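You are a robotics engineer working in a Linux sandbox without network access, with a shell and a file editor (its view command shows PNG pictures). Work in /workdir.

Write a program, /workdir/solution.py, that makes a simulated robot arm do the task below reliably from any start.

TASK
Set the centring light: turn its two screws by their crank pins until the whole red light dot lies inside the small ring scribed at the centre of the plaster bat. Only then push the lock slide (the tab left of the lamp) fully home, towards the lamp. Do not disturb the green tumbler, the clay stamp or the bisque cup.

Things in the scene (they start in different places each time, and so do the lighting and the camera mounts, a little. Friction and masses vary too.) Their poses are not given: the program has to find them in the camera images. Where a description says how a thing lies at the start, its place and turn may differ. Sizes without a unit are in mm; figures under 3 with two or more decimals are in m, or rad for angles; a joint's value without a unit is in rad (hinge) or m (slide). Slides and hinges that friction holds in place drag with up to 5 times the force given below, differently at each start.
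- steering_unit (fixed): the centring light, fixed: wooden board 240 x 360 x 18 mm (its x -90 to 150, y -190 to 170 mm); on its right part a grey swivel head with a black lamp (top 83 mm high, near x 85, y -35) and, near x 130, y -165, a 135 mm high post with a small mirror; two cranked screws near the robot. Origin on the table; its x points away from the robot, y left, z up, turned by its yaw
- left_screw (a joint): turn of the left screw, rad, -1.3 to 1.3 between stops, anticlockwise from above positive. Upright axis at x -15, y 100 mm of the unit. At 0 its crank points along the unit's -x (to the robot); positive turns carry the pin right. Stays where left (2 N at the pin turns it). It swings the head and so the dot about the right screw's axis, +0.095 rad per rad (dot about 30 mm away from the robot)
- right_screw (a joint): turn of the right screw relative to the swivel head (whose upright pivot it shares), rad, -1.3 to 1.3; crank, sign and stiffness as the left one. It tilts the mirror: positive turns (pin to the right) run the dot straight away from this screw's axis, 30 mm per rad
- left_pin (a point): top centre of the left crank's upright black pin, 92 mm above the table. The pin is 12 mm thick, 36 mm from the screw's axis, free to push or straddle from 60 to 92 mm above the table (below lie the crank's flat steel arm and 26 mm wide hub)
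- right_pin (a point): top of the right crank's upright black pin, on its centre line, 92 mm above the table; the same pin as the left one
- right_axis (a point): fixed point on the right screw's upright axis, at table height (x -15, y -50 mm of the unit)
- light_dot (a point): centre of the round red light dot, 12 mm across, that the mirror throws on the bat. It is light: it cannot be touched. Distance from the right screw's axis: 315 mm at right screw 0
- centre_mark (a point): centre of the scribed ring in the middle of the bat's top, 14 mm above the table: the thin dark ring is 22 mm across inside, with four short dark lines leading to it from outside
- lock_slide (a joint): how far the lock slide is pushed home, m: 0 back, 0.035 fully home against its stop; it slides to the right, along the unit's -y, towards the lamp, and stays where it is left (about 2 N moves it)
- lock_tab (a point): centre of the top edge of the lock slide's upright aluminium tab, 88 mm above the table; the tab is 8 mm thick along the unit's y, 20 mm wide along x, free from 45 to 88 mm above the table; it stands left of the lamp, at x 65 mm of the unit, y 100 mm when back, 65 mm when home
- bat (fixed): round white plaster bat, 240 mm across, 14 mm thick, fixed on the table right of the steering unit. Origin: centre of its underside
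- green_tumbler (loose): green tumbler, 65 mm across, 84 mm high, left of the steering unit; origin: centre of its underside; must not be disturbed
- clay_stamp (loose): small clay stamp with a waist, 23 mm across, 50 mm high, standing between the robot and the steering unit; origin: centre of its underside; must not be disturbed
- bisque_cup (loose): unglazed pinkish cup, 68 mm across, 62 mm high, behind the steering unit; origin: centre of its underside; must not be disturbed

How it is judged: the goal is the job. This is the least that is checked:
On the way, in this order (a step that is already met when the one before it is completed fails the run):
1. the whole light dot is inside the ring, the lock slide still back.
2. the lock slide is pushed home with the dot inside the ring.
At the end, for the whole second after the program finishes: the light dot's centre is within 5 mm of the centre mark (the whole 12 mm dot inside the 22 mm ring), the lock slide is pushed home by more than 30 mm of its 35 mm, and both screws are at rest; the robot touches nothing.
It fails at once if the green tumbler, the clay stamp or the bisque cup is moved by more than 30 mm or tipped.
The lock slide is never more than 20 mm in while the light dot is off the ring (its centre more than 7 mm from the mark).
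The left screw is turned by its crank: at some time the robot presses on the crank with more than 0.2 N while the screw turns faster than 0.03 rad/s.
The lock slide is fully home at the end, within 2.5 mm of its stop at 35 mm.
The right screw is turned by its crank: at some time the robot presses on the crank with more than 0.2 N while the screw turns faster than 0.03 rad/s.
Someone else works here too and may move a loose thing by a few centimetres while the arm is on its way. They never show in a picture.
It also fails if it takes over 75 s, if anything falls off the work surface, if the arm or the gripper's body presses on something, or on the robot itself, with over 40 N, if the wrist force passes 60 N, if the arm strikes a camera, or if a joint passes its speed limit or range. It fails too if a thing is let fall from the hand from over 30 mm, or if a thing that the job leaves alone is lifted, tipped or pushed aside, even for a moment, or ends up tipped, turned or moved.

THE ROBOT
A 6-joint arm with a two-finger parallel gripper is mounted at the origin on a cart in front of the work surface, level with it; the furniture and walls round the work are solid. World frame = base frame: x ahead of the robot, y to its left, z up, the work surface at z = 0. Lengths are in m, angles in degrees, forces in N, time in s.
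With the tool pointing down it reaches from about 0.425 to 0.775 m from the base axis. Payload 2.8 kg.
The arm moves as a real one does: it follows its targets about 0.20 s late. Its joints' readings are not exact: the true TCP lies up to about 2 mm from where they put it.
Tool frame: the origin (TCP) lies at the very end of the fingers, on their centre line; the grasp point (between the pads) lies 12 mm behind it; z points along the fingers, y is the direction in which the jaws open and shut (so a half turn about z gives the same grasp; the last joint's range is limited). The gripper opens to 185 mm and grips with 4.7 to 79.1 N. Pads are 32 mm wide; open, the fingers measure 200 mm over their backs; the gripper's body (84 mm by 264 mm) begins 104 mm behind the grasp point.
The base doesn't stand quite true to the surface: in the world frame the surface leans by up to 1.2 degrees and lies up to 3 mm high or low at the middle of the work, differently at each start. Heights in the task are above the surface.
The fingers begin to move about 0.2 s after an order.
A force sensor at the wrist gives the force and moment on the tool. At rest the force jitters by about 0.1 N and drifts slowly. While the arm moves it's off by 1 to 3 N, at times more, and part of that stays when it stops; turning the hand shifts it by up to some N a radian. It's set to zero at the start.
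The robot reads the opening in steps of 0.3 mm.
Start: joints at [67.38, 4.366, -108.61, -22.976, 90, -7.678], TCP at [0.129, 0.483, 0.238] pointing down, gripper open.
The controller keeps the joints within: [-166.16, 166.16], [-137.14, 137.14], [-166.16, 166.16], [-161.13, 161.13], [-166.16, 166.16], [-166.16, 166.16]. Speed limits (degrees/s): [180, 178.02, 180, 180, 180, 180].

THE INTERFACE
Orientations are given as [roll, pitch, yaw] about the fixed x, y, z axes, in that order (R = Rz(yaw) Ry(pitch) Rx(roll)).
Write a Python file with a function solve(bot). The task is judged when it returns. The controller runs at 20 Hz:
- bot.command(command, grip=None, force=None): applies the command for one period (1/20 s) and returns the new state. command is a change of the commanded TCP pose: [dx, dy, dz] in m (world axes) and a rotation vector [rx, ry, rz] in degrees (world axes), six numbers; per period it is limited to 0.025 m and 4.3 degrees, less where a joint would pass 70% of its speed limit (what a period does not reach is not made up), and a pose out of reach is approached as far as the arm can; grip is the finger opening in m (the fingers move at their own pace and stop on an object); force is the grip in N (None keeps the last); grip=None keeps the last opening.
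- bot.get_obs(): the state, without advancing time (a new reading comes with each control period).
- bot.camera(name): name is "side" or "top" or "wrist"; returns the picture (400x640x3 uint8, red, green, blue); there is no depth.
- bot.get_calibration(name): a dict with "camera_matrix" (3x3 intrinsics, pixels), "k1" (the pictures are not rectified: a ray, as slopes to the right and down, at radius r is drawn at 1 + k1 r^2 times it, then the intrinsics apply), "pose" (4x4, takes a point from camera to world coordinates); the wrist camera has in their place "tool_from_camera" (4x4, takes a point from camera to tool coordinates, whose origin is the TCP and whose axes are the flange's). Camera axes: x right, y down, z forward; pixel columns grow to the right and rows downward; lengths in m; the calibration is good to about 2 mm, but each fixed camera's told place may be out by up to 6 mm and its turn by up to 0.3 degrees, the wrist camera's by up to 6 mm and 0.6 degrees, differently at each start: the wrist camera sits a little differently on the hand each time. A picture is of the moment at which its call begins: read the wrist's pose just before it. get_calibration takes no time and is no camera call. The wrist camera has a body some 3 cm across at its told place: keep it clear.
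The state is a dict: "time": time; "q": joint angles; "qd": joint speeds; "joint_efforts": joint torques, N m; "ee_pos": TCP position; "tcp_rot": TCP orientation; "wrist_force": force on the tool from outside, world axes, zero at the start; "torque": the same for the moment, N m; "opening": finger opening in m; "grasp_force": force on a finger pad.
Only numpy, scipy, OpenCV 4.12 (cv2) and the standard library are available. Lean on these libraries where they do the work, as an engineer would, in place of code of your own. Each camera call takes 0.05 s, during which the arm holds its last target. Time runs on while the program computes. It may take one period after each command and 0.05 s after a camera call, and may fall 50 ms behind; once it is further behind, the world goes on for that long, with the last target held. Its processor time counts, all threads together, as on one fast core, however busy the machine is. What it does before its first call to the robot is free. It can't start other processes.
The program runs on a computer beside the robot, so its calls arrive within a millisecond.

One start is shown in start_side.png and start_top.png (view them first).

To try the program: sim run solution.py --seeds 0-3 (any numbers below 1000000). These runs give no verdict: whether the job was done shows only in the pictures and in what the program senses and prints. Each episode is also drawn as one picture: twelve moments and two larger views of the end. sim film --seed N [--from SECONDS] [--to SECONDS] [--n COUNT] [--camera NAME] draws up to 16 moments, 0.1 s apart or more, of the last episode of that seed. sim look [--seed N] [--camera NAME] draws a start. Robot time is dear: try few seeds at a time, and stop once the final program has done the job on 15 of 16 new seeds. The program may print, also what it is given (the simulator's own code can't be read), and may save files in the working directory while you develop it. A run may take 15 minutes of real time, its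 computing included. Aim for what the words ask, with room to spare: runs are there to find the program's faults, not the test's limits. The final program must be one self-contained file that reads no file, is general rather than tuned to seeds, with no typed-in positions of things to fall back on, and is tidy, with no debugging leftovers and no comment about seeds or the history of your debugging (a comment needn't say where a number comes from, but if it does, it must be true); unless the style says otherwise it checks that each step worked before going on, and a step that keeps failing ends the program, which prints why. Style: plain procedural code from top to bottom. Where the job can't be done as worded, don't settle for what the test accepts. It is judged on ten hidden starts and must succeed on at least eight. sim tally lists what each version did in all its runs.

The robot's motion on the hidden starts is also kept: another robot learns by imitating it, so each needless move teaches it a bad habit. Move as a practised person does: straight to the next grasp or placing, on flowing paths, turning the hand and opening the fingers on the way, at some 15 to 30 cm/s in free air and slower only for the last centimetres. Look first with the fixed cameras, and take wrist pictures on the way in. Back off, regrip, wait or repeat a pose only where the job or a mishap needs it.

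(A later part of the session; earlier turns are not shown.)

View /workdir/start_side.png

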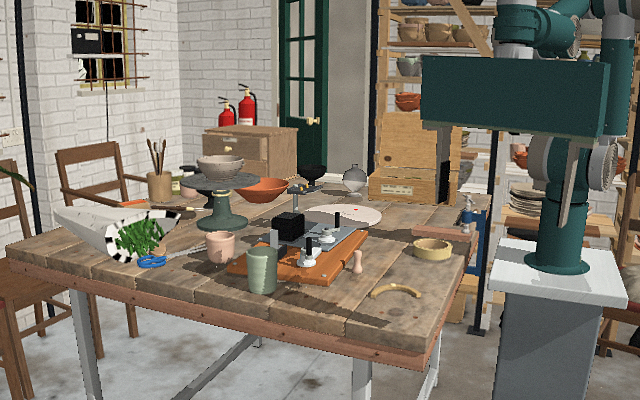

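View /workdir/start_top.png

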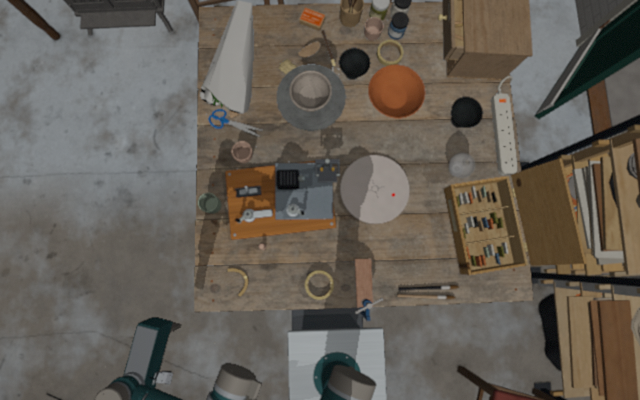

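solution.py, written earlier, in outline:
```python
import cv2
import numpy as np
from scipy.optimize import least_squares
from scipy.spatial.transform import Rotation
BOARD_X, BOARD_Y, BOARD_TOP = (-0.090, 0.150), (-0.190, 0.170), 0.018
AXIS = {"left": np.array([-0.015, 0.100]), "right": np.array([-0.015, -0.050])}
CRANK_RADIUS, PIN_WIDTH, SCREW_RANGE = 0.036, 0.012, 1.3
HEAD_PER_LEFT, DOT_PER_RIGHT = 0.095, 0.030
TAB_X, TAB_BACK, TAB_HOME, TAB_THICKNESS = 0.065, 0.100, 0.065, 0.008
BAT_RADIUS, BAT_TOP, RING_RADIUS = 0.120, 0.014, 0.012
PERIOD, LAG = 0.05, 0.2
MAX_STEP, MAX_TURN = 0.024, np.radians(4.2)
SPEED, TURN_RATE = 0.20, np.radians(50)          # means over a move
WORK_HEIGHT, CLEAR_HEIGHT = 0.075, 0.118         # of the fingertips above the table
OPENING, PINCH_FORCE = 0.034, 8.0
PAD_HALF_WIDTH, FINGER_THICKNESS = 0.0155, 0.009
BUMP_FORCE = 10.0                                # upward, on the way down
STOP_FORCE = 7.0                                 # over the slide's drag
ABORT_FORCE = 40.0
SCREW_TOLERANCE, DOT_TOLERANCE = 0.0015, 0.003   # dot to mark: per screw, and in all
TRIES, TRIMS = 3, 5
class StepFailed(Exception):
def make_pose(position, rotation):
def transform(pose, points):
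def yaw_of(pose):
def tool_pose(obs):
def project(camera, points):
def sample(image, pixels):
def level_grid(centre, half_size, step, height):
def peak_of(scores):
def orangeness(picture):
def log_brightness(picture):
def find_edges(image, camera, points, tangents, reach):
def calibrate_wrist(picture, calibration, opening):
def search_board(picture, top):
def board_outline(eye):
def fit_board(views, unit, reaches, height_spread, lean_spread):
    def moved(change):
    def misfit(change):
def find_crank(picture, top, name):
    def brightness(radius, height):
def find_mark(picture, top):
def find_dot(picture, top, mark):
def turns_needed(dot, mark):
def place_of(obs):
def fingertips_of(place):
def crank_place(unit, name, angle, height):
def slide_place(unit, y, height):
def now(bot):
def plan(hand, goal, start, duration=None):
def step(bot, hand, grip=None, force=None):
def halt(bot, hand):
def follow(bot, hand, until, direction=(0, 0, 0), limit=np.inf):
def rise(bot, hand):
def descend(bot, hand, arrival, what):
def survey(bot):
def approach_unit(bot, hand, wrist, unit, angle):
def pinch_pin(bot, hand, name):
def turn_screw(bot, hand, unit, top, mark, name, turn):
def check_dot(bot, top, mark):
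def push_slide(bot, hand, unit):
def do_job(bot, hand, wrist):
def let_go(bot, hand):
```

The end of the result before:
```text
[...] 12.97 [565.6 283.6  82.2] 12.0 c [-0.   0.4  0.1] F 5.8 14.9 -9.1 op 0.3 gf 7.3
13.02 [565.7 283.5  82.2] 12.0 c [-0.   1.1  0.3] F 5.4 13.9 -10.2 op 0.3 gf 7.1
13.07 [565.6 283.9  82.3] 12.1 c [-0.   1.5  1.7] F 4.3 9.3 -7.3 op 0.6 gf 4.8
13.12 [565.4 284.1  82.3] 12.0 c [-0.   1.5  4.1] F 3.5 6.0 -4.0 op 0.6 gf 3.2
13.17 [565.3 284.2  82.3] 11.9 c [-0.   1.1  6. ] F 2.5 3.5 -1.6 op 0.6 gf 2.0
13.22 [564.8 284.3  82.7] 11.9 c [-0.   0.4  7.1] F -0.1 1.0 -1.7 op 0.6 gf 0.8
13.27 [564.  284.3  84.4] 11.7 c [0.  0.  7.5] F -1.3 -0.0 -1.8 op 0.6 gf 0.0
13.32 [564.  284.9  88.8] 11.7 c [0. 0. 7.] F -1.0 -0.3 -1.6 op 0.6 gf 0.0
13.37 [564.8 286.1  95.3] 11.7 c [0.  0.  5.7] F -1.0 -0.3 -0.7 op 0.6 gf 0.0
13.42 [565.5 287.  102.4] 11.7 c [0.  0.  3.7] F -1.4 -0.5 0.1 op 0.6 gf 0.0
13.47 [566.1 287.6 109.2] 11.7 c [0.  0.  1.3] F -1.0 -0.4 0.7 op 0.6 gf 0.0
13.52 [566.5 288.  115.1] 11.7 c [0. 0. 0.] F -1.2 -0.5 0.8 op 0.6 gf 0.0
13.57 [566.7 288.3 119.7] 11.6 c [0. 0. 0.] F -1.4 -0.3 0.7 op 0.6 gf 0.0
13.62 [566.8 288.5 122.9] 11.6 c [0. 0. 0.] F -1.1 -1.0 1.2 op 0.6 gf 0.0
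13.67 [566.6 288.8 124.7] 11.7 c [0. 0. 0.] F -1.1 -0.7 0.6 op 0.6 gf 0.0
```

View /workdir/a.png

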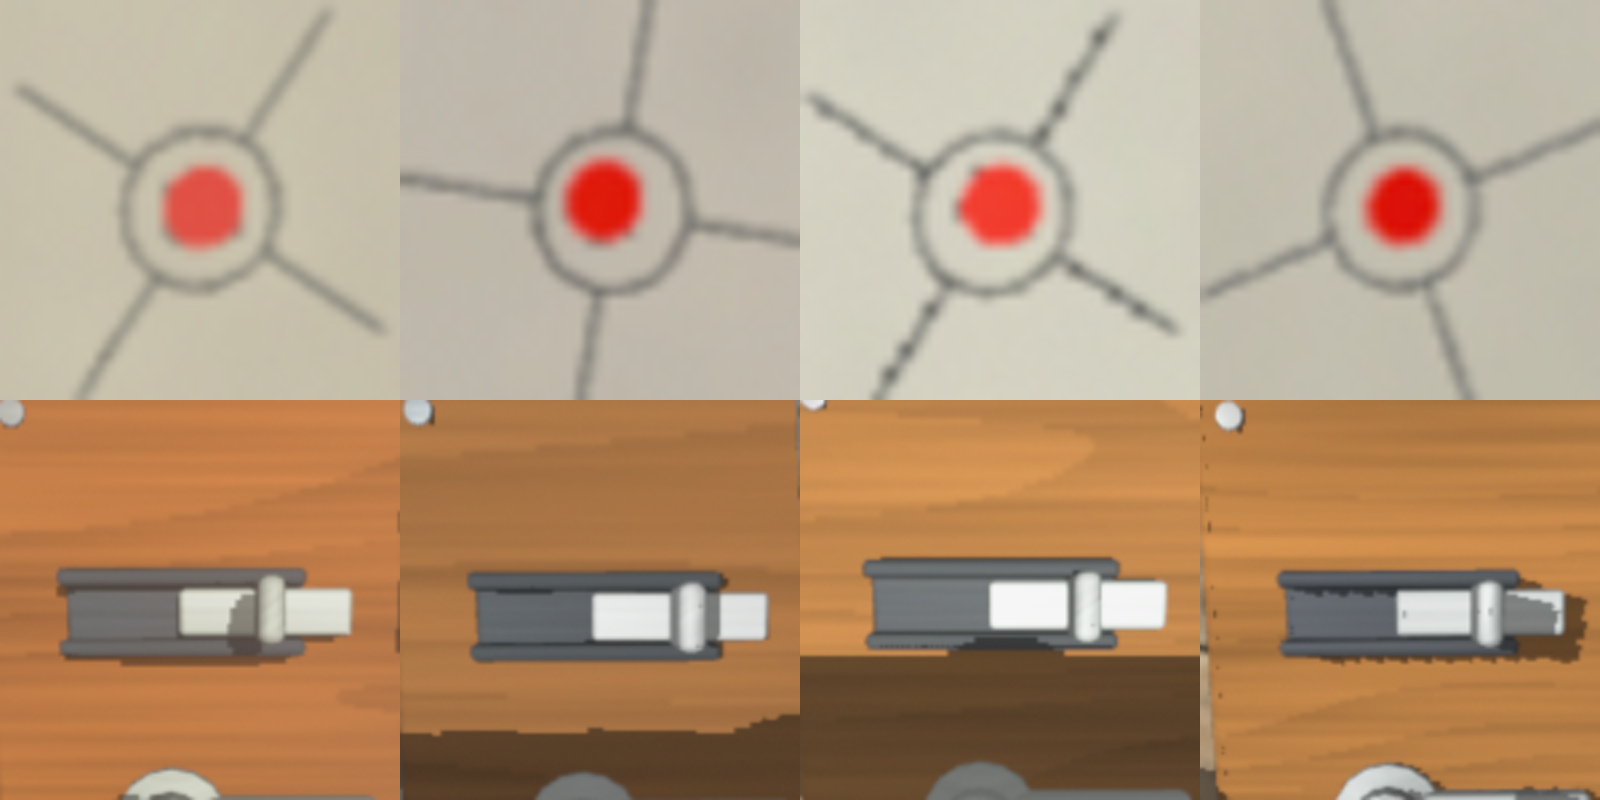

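```bash
cd /workdir; cat > t2.py <<'E'
import pickle,glob,sys
from solution import *
np.set_printoptions(precision=1,suppress=True)
out=[]
for f in sorted(glob.glob('d/r_*.pkl'))[-4:]:
    D=pickle.load(open(f,'rb')); u=D['dbg']['unit']
    W=[(o,im) for n,o,im in D['pics'] if n=='wrist']
    w=calibrate_wrist(W[0][1],D['cal']['wrist'],W[0][0]['opening'])
    print(u[:3,3]*1000,(w['pose']-w['tool_from_camera'])[:3,3]*1000); row=[]
    for o,im in W[1:3]+D['extra'][:2]:
        cam=dict(w,pose=tool_pose(o)@w['pose'])
        v,s=fit_board([(orangeness(im),cam)],u,(10,4,3),.01,.012)
        print('   ',s,[(transform(np.linalg.inv(u),transform(v,p))-p)*1000 for p in np.array([[-.04,.12,.08],[-.04,-.06,.08],[.065,.08,.08]])])
        im=im[...,::-1].copy(); cu=dict(cam,pose=np.linalg.inv(u)@cam['pose'])
        for p in project(cu,np.vstack([board_outline(cu['pose'][:3,3])[0],[[-.015,.1,.06],[-.015,-.05,.06],[.065,.065,.088]]])): cv2.circle(im,tuple(p.round().astype(int).tolist()),1,(0,255,0),-1)
        row.append(im[:320])
    out.append(np.hstack(row[:3]))
cv2.imwrite('b.png',np.vstack(out))
E
python3 t2.py
```

View /workdir/b.png

```text
[585.  135.4  -0.4] [2.4 4.7 2.9]
    57 [array([0.3, 0.4, 0. ]), array([ 0.1,  0.4, -0. ]), array([0.2, 0.3, 0. ])]
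    65 [array([-0. , -0.3,  0.2]), array([ 0.2, -0.3,  0.1]), array([ 0. , -0.2, -0.1])]
    82 [array([ 0.7, -1.5, -3.5]), array([ 1.2, -1.5, -5.9]), array([ 0.8, -1.2, -6.7])]
    84 [array([-0. , -0.7, -5.2]), array([ 0.1, -0.7, -6.4]), array([-0. , -0.6, -7.1])]
[582.4 171.5  -0.7] [ 3.2 -0.8  4.1]
    56 [array([0.2, 0.1, 0. ]), array([-0. ,  0.1, -0. ]), array([ 0.1, -0.1,  0. ])]
    63 [array([-0.2, -0.1,  0. ]), array([ 0.1, -0.1,  0. ]), array([-0.1,  0. , -0. ])]
    84 [array([-1.5, -1.8, -1.4]), array([-1.2, -1.8, -2.8]), array([-1.5, -1.6, -2. ])]
    85 [array([-1.4, -1.1, -2.1]), array([-1.1, -1.1, -3.5]), array([-1.4, -0.9, -2.9])]
[517.6 198.2  -8.3] [-0.2  0.5  5.1]
    62 [array([-0.1,  0. ,  0. ]), array([-0.1,  0. , -0. ]), array([-0.1, -0. ,  0. ])]
    68 [array([-0.1,  0. , -0.2]), array([-0.1,  0. , -0.1]), array([-0.1,  0.1,  0. ])]
    81 [array([-1.2, -0.4, -1.9]), array([-1.1, -0.4, -1. ]), array([-1.2, -0.3, -1.4])]
    83 [array([-1.2,  0.2, -2.6]), array([-1.1,  0.2, -1.6]), array([-1.2,  0.2, -2.1])]
[519.3 193.9   7.7] [ 3.8 -0.7  1.1]
    57 [array([-0.1, -0.1, -0.1]), array([-0.2, -0.1, -0. ]), array([-0.1, -0.2,  0.1])]
    65 [array([ 1.9, -0.1,  0.2]), array([ 1.9, -0.1, -0.1]), array([ 1.9, -0.1,  0. ])]
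    83 [array([  0.4,   2. , -12.7]), array([  1.5,   2. , -12.3]), array([  0.6,   2.7, -12.6])]
    86 [array([  0.5,   1.9, -13.6]), array([  1.6,   1.9, -12.9]), array([  0.7,   2.6, -13.4])]
```

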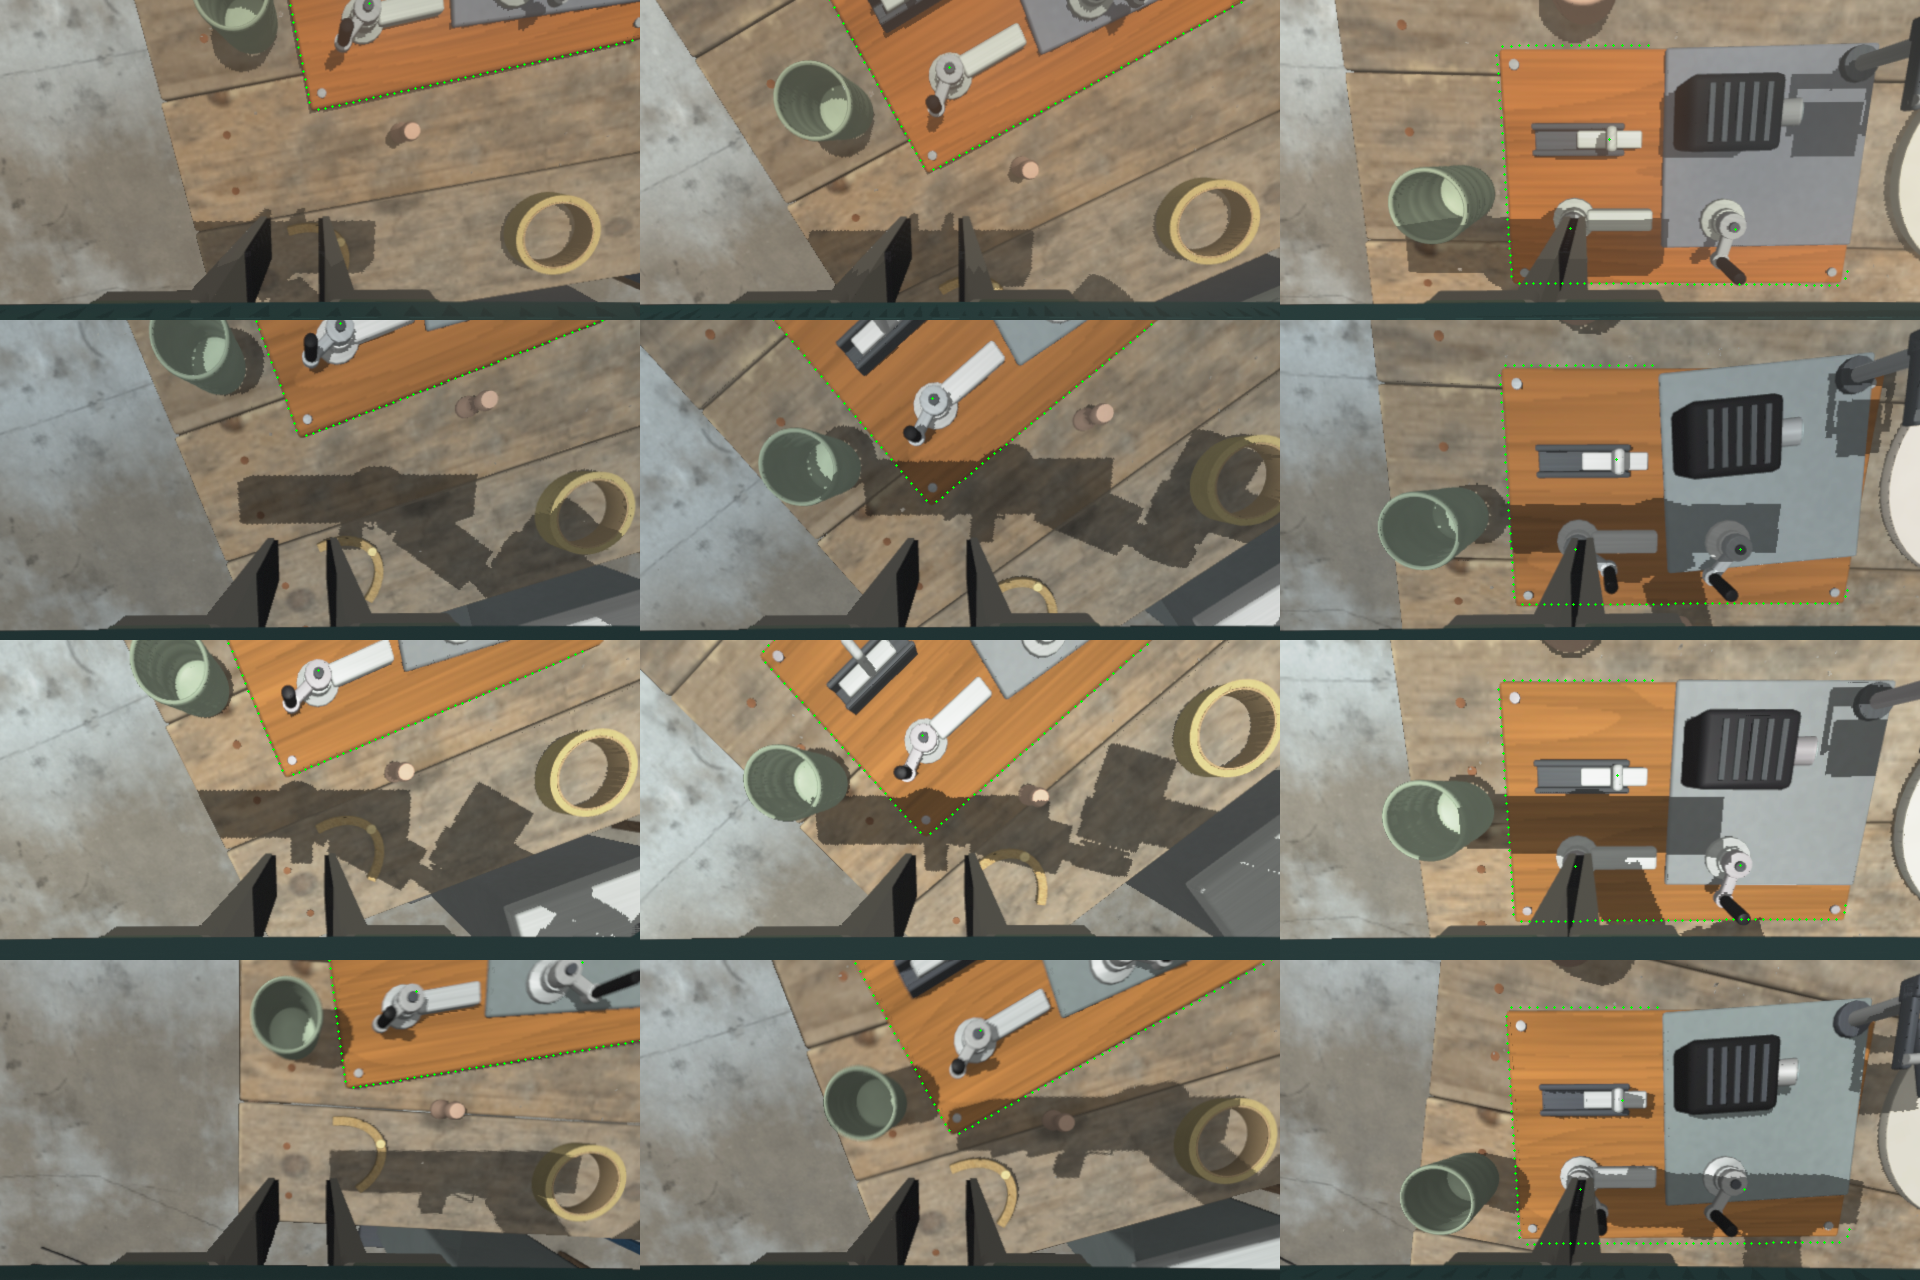

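```bash
cd /workdir; cat > t3.py <<'E'
import pickle,glob,sys
from solution import *
for f in sorted(glob.glob('d/r_*.pkl'))[-4:][1:3]:
    D=pickle.load(open(f,'rb')); u=D['dbg']['unit']; print(f)
    ts=[round(o['time'],2) for n,o,_ in D['pics']]
    for c,g,o in D['log']:
        if not any(-.3<o['time']-t<.45 for t in ts[4:-2]): continue
        p=transform(np.linalg.inv(u),o['ee_pos']); ax=AXIS['left' if p[1]>.03 else 'right']; z=complex(*(ax-p[:2]))
        y=np.radians(o['tcp_rot'][2]);F=o['wrist_force']
        print('%.2f cy %.1f yaw %.3f posang %.3f r %.1f Ft %.1f Fr %.1f op %.1f'%(o['time'],c[5],y-yaw_of(u),np.angle(z),abs(z)*1000,-F[0]*np.sin(y)+F[1]*np.cos(y),F[0]*np.cos(y)+F[1]*np.sin(y),o['opening']*1000),'LOOK' if round(o['time'],2) in ts else '')
E
python3 t3.py
```

```text
d/r_1799219293803.pkl
5.36 cy 2.8 yaw 0.478 posang 0.415 r 36.8 Ft 1.1 Fr -9.7 op 11.9 
5.41 cy 2.6 yaw 0.534 posang 0.472 r 36.9 Ft 2.1 Fr -9.5 op 11.9 
5.46 cy 2.4 yaw 0.588 posang 0.525 r 37.0 Ft 1.4 Fr -5.8 op 11.9 
5.51 cy 2.2 yaw 0.638 posang 0.573 r 37.2 Ft 0.1 Fr 2.1 op 11.9 
5.56 cy 2.0 yaw 0.685 posang 0.613 r 37.5 Ft -1.4 Fr 12.4 op 11.9 
5.61 cy 1.7 yaw 0.730 posang 0.651 r 37.5 Ft -1.5 Fr 12.3 op 11.9 LOOK
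5.71 cy 2.8 yaw 0.805 posang 0.724 r 37.5 Ft -1.0 Fr 4.5 op 11.9 
5.76 cy 1.2 yaw 0.834 posang 0.754 r 37.5 Ft -0.1 Fr 3.5 op 11.9 
5.81 cy 1.1 yaw 0.865 posang 0.782 r 37.5 Ft 0.0 Fr 3.0 op 11.9 
5.86 cy 0.9 yaw 0.893 posang 0.810 r 37.5 Ft 0.4 Fr 1.4 op 11.9 
5.91 cy 0.6 yaw 0.918 posang 0.835 r 37.6 Ft 0.8 Fr 0.5 op 11.9 
5.96 cy 0.2 yaw 0.940 posang 0.856 r 37.6 Ft 1.2 Fr 0.2 op 11.9 
6.01 cy 0.1 yaw 0.957 posang 0.874 r 37.6 Ft 1.7 Fr 0.5 op 11.9 
6.06 cy 0.0 yaw 0.970 posang 0.888 r 37.6 Ft 1.9 Fr 0.3 op 11.9 
6.11 cy 0.0 yaw 0.980 posang 0.901 r 37.6 Ft 2.6 Fr -0.1 op 11.9 
6.16 cy 0.0 yaw 0.986 posang 0.913 r 37.6 Ft 3.0 Fr -1.0 op 11.9 
6.21 cy 0.0 yaw 0.990 posang 0.925 r 37.6 Ft 3.0 Fr -1.8 op 11.9 LOOK
6.31 cy 0.0 yaw 0.994 posang 0.943 r 37.6 Ft 3.1 Fr -2.6 op 11.9 
6.36 cy 0.0 yaw 0.995 posang 0.950 r 37.6 Ft 2.4 Fr -2.3 op 11.9 
6.41 cy 0.0 yaw 0.996 posang 0.957 r 37.6 Ft 2.0 Fr -2.2 op 11.9 
6.46 cy 0.0 yaw 0.996 posang 0.966 r 37.5 Ft 1.7 Fr -2.7 op 11.9 
6.51 cy 0.0 yaw 0.996 posang 0.994 r 36.5 Ft -0.7 Fr -0.1 op 15.9 
6.56 cy 0.0 yaw 0.996 posang 1.027 r 35.3 Ft -1.2 Fr -0.3 op 23.4 
6.61 cy 0.0 yaw 0.996 posang 1.040 r 34.9 Ft -1.6 Fr 0.7 op 30.3 
6.66 cy 0.0 yaw 0.996 posang 1.026 r 35.4 Ft -1.8 Fr 0.8 op 32.8 
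9.41 cy -3.5 yaw 0.013 posang 0.140 r 34.4 Ft -9.1 Fr 3.6 op 11.9 
9.46 cy -3.3 yaw -0.052 posang 0.071 r 34.4 Ft -7.7 Fr 13.0 op 11.9 
9.51 cy -3.1 yaw -0.116 posang 0.006 r 34.5 Ft -6.2 Fr 17.6 op 11.9 
9.56 cy -2.9 yaw -0.178 posang -0.054 r 34.3 Ft -6.2 Fr 17.7 op 11.9 
9.61 cy -2.6 yaw -0.238 posang -0.114 r 34.1 Ft -6.6 Fr 16.2 op 11.9 
9.66 cy -2.4 yaw -0.294 posang -0.171 r 34.0 Ft -7.3 Fr 14.5 op 11.9 LOOK
9.76 cy -3.9 yaw -0.391 posang -0.273 r 33.7 Ft -7.1 Fr 12.9 op 11.9 
9.81 cy -1.8 yaw -0.431 posang -0.314 r 33.6 Ft -7.7 Fr 12.7 op 11.9 
9.86 cy -1.6 yaw -0.473 posang -0.355 r 33.5 Ft -7.8 Fr 12.0 op 11.9 
9.91 cy -1.3 yaw -0.511 posang -0.395 r 33.4 Ft -7.5 Fr 11.5 op 11.9 
9.96 cy -0.9 yaw -0.546 posang -0.433 r 33.3 Ft -7.8 Fr 11.1 op 11.9 
10.01 cy -0.4 yaw -0.577 posang -0.468 r 33.2 Ft -7.3 Fr 10.9 op 11.9 
10.06 cy -0.1 yaw -0.602 posang -0.496 r 33.2 Ft -6.8 Fr 11.4 op 11.9 
10.11 cy 0.0 yaw -0.620 posang -0.517 r 33.1 Ft -7.5 Fr 11.8 op 11.9 
10.16 cy 0.0 yaw -0.634 posang -0.532 r 33.1 Ft -7.1 Fr 11.4 op 11.9 
10.21 cy 0.0 yaw -0.643 posang -0.542 r 33.1 Ft -7.4 Fr 11.6 op 11.9 
10.26 cy 0.0 yaw -0.649 posang -0.547 r 33.0 Ft -7.4 Fr 11.7 op 11.9 LOOK
10.36 cy 0.0 yaw -0.655 posang -0.552 r 33.0 Ft -7.3 Fr 12.2 op 11.9 
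10.41 cy 0.0 yaw -0.657 posang -0.554 r 33.0 Ft -7.2 Fr 11.9 op 11.9 
10.46 cy 0.0 yaw -0.658 posang -0.554 r 33.0 Ft -7.1 Fr 12.1 op 11.9 
10.51 cy 0.0 yaw -0.658 posang -0.555 r 33.0 Ft -7.0 Fr 12.1 op 11.9 
10.56 cy 0.0 yaw -0.658 posang -0.555 r 33.7 Ft -4.8 Fr 8.2 op 15.9 
10.61 cy 0.0 yaw -0.658 posang -0.556 r 34.9 Ft -4.8 Fr 7.7 op 23.4 
10.66 cy 0.0 yaw -0.657 posang -0.557 r 35.9 Ft -4.6 Fr 8.2 op 30.3 
10.71 cy 0.0 yaw -0.657 posang -0.566 r 36.8 Ft -4.7 Fr 7.8 op 32.8 
d/r_1799219295049.pkl
4.32 cy 3.9 yaw -0.735 posang -0.804 r 36.5 Ft 0.4 Fr -4.1 op 11.9 
4.37 cy 3.8 yaw -0.670 posang -0.740 r 36.5 Ft 0.5 Fr -4.3 op 11.9 
4.42 cy 3.7 yaw -0.605 posang -0.676 r 36.5 Ft 1.7 Fr -5.2 op 11.9 
4.47 cy 3.5 yaw -0.539 posang -0.610 r 36.6 Ft 1.8 Fr -5.4 op 11.9 
4.52 cy 3.2 yaw -0.474 posang -0.545 r 36.6 Ft 2.0 Fr -6.2 op 11.9 
4.57 cy 2.9 yaw -0.411 posang -0.480 r 36.6 Ft 2.1 Fr -6.2 op 11.9 LOOK
4.67 cy 4.2 yaw -0.297 posang -0.360 r 36.6 Ft 1.8 Fr -5.5 op 11.9 
4.72 cy 2.6 yaw -0.252 posang -0.313 r 36.6 Ft 2.3 Fr -6.3 op 11.9 
4.77 cy 1.6 yaw -0.203 posang -0.266 r 36.6 Ft 1.6 Fr -7.1 op 11.9 
4.82 cy 1.1 yaw -0.157 posang -0.218 r 36.6 Ft 2.0 Fr -6.8 op 11.9 
4.87 cy 0.6 yaw -0.117 posang -0.176 r 36.6 Ft 2.4 Fr -6.6 op 11.9 
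4.92 cy 0.2 yaw -0.084 posang -0.140 r 36.6 Ft 2.0 Fr -6.4 op 11.9 
4.97 cy 0.1 yaw -0.059 posang -0.113 r 36.6 Ft 1.8 Fr -6.4 op 11.9 
5.02 cy 0.0 yaw -0.040 posang -0.092 r 36.7 Ft 1.7 Fr -5.9 op 11.9 
5.07 cy 0.0 yaw -0.028 posang -0.078 r 36.7 Ft 1.4 Fr -5.9 op 11.9 
5.12 cy 0.0 yaw -0.019 posang -0.071 r 36.7 Ft 1.5 Fr -6.3 op 11.9 
5.17 cy 0.0 yaw -0.014 posang -0.066 r 36.6 Ft 1.6 Fr -6.5 op 11.9 LOOK
5.27 cy 0.0 yaw -0.008 posang -0.060 r 36.7 Ft 1.6 Fr -6.5 op 11.9 
5.32 cy 0.0 yaw -0.007 posang -0.059 r 36.7 Ft 1.4 Fr -6.7 op 11.9 
5.37 cy 0.0 yaw -0.006 posang -0.059 r 36.7 Ft 1.6 Fr -6.6 op 11.9 
5.42 cy 0.0 yaw -0.006 posang -0.059 r 36.7 Ft 1.5 Fr -6.7 op 11.9 
5.47 cy 0.0 yaw -0.006 posang -0.038 r 36.6 Ft -0.8 Fr 0.2 op 15.9 
5.52 cy 0.0 yaw -0.006 posang -0.023 r 36.5 Ft -1.0 Fr 0.6 op 23.4 
5.57 cy 0.0 yaw -0.006 posang -0.003 r 37.1 Ft -1.1 Fr 0.9 op 30.3 
5.62 cy 0.0 yaw -0.007 posang 0.023 r 38.7 Ft -1.4 Fr 0.2 op 32.8 
8.67 cy -3.5 yaw 0.165 posang 0.292 r 35.7 Ft -5.7 Fr -8.8 op 11.9 
8.72 cy -3.3 yaw 0.100 posang 0.225 r 35.8 Ft -6.0 Fr -4.7 op 11.9 
8.77 cy -3.1 yaw 0.037 posang 0.161 r 35.9 Ft -3.7 Fr 4.3 op 11.9 
8.82 cy -2.8 yaw -0.024 posang 0.102 r 36.0 Ft -2.1 Fr 11.4 op 11.9 
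8.87 cy -2.6 yaw -0.082 posang 0.044 r 35.9 Ft -2.8 Fr 7.9 op 11.9 
8.92 cy -2.3 yaw -0.137 posang -0.009 r 35.9 Ft -3.2 Fr 7.3 op 11.9 LOOK
9.02 cy -3.5 yaw -0.231 posang -0.106 r 35.7 Ft -3.4 Fr 3.2 op 11.9 
9.07 cy -1.1 yaw -0.269 posang -0.144 r 35.6 Ft -3.3 Fr 2.6 op 11.9 
9.12 cy -0.7 yaw -0.308 posang -0.181 r 35.6 Ft -4.0 Fr 1.8 op 11.9 
9.17 cy -0.3 yaw -0.340 posang -0.215 r 35.5 Ft -4.0 Fr 0.5 op 11.9 
9.22 cy 0.0 yaw -0.366 posang -0.243 r 35.5 Ft -4.3 Fr -0.4 op 11.9 
9.27 cy 0.2 yaw -0.384 posang -0.263 r 35.5 Ft -4.7 Fr -0.6 op 11.9 
9.32 cy 0.1 yaw -0.397 posang -0.277 r 35.5 Ft -5.2 Fr -0.2 op 11.9 
9.37 cy 0.0 yaw -0.405 posang -0.292 r 35.5 Ft -5.3 Fr -0.5 op 11.9 
9.42 cy 0.0 yaw -0.409 posang -0.306 r 35.5 Ft -5.5 Fr -1.1 op 11.9 
9.47 cy 0.0 yaw -0.411 posang -0.326 r 35.6 Ft -5.4 Fr -0.0 op 11.9 
9.52 cy 0.0 yaw -0.412 posang -0.342 r 35.6 Ft -5.3 Fr 0.5 op 11.9 LOOK
9.62 cy 0.2 yaw -0.413 posang -0.367 r 35.8 Ft -5.0 Fr 1.5 op 11.9 
9.67 cy 0.5 yaw -0.413 posang -0.375 r 35.9 Ft -4.8 Fr 2.2 op 11.9 
9.72 cy 0.8 yaw -0.412 posang -0.380 r 35.9 Ft -4.6 Fr 2.8 op 11.9 
9.77 cy 0.9 yaw -0.409 posang -0.381 r 35.9 Ft -4.6 Fr 2.9 op 11.9 
9.82 cy 0.8 yaw -0.401 posang -0.384 r 36.0 Ft -4.7 Fr 2.5 op 11.9 
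9.87 cy 0.5 yaw -0.390 posang -0.386 r 36.0 Ft -4.8 Fr 1.6 op 11.9 
9.92 cy 0.2 yaw -0.379 posang -0.389 r 36.1 Ft -5.0 Fr 0.9 op 11.9 
9.97 cy 0.0 yaw -0.368 posang -0.390 r 36.2 Ft -5.4 Fr 0.1 op 11.9 
10.02 cy 0.0 yaw -0.359 posang -0.392 r 36.2 Ft -4.9 Fr -0.9 op 11.9 
10.07 cy 0.0 yaw -0.353 posang -0.393 r 36.2 Ft -4.8 Fr -0.6 op 11.9 
10.12 cy 0.0 yaw -0.349 posang -0.393 r 36.2 Ft -5.1 Fr -1.5 op 11.9 LOOK
10.22 cy 0.3 yaw -0.345 posang -0.390 r 36.3 Ft -2.6 Fr 2.0 op 11.9 
10.27 cy 1.0 yaw -0.343 posang -0.390 r 36.4 Ft -2.5 Fr 3.0 op 11.9 
10.32 cy 1.4 yaw -0.339 posang -0.384 r 36.4 Ft -1.7 Fr 3.3 op 11.9 
10.37 cy 1.5 yaw -0.331 posang -0.371 r 36.4 Ft -0.6 Fr 3.4 op 11.9 
10.42 cy 1.4 yaw -0.318 posang -0.353 r 36.4 Ft -0.4 Fr 4.5 op 11.9 
10.47 cy 1.0 yaw -0.301 posang -0.333 r 36.5 Ft 0.3 Fr 4.7 op 11.9 
10.52 cy 0.3 yaw -0.283 posang -0.314 r 36.5 Ft 0.5 Fr 4.5 op 11.9 
10.57 cy 0.0 yaw -0.265 posang -0.295 r 36.5 Ft 0.8 Fr 4.5 op 11.9 
10.62 cy 0.0 yaw -0.251 posang -0.281 r 36.5 Ft 0.3 Fr 4.5 op 11.9 
10.67 cy 0.0 yaw -0.242 posang -0.269 r 36.5 Ft 0.9 Fr 4.7 op 11.9 
10.72 cy 0.0 yaw -0.235 posang -0.260 r 36.6 Ft 1.0 Fr 4.9 op 11.9 LOOK
10.82 cy 0.0 yaw -0.228 posang -0.247 r 36.6 Ft 1.3 Fr 4.7 op 11.9 
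10.87 cy 0.0 yaw -0.227 posang -0.243 r 36.6 Ft 1.2 Fr 4.5 op 11.9 
10.92 cy 0.0 yaw -0.226 posang -0.239 r 36.6 Ft 1.1 Fr 4.3 op 11.9 
10.97 cy 0.0 yaw -0.225 posang -0.237 r 36.6 Ft 1.5 Fr 4.5 op 11.9 
11.02 cy 0.0 yaw -0.225 posang -0.234 r 36.6 Ft -1.6 Fr 0.1 op 15.9 
11.07 cy 0.0 yaw -0.225 posang -0.237 r 36.3 Ft -1.3 Fr 0.3 op 23.4 
11.12 cy 0.0 yaw -0.225 posang -0.230 r 36.7 Ft -1.0 Fr 1.1 op 30.3 
11.17 cy 0.0 yaw -0.225 posang -0.208 r 38.6 Ft -1.6 Fr -0.2 op 32.8
```

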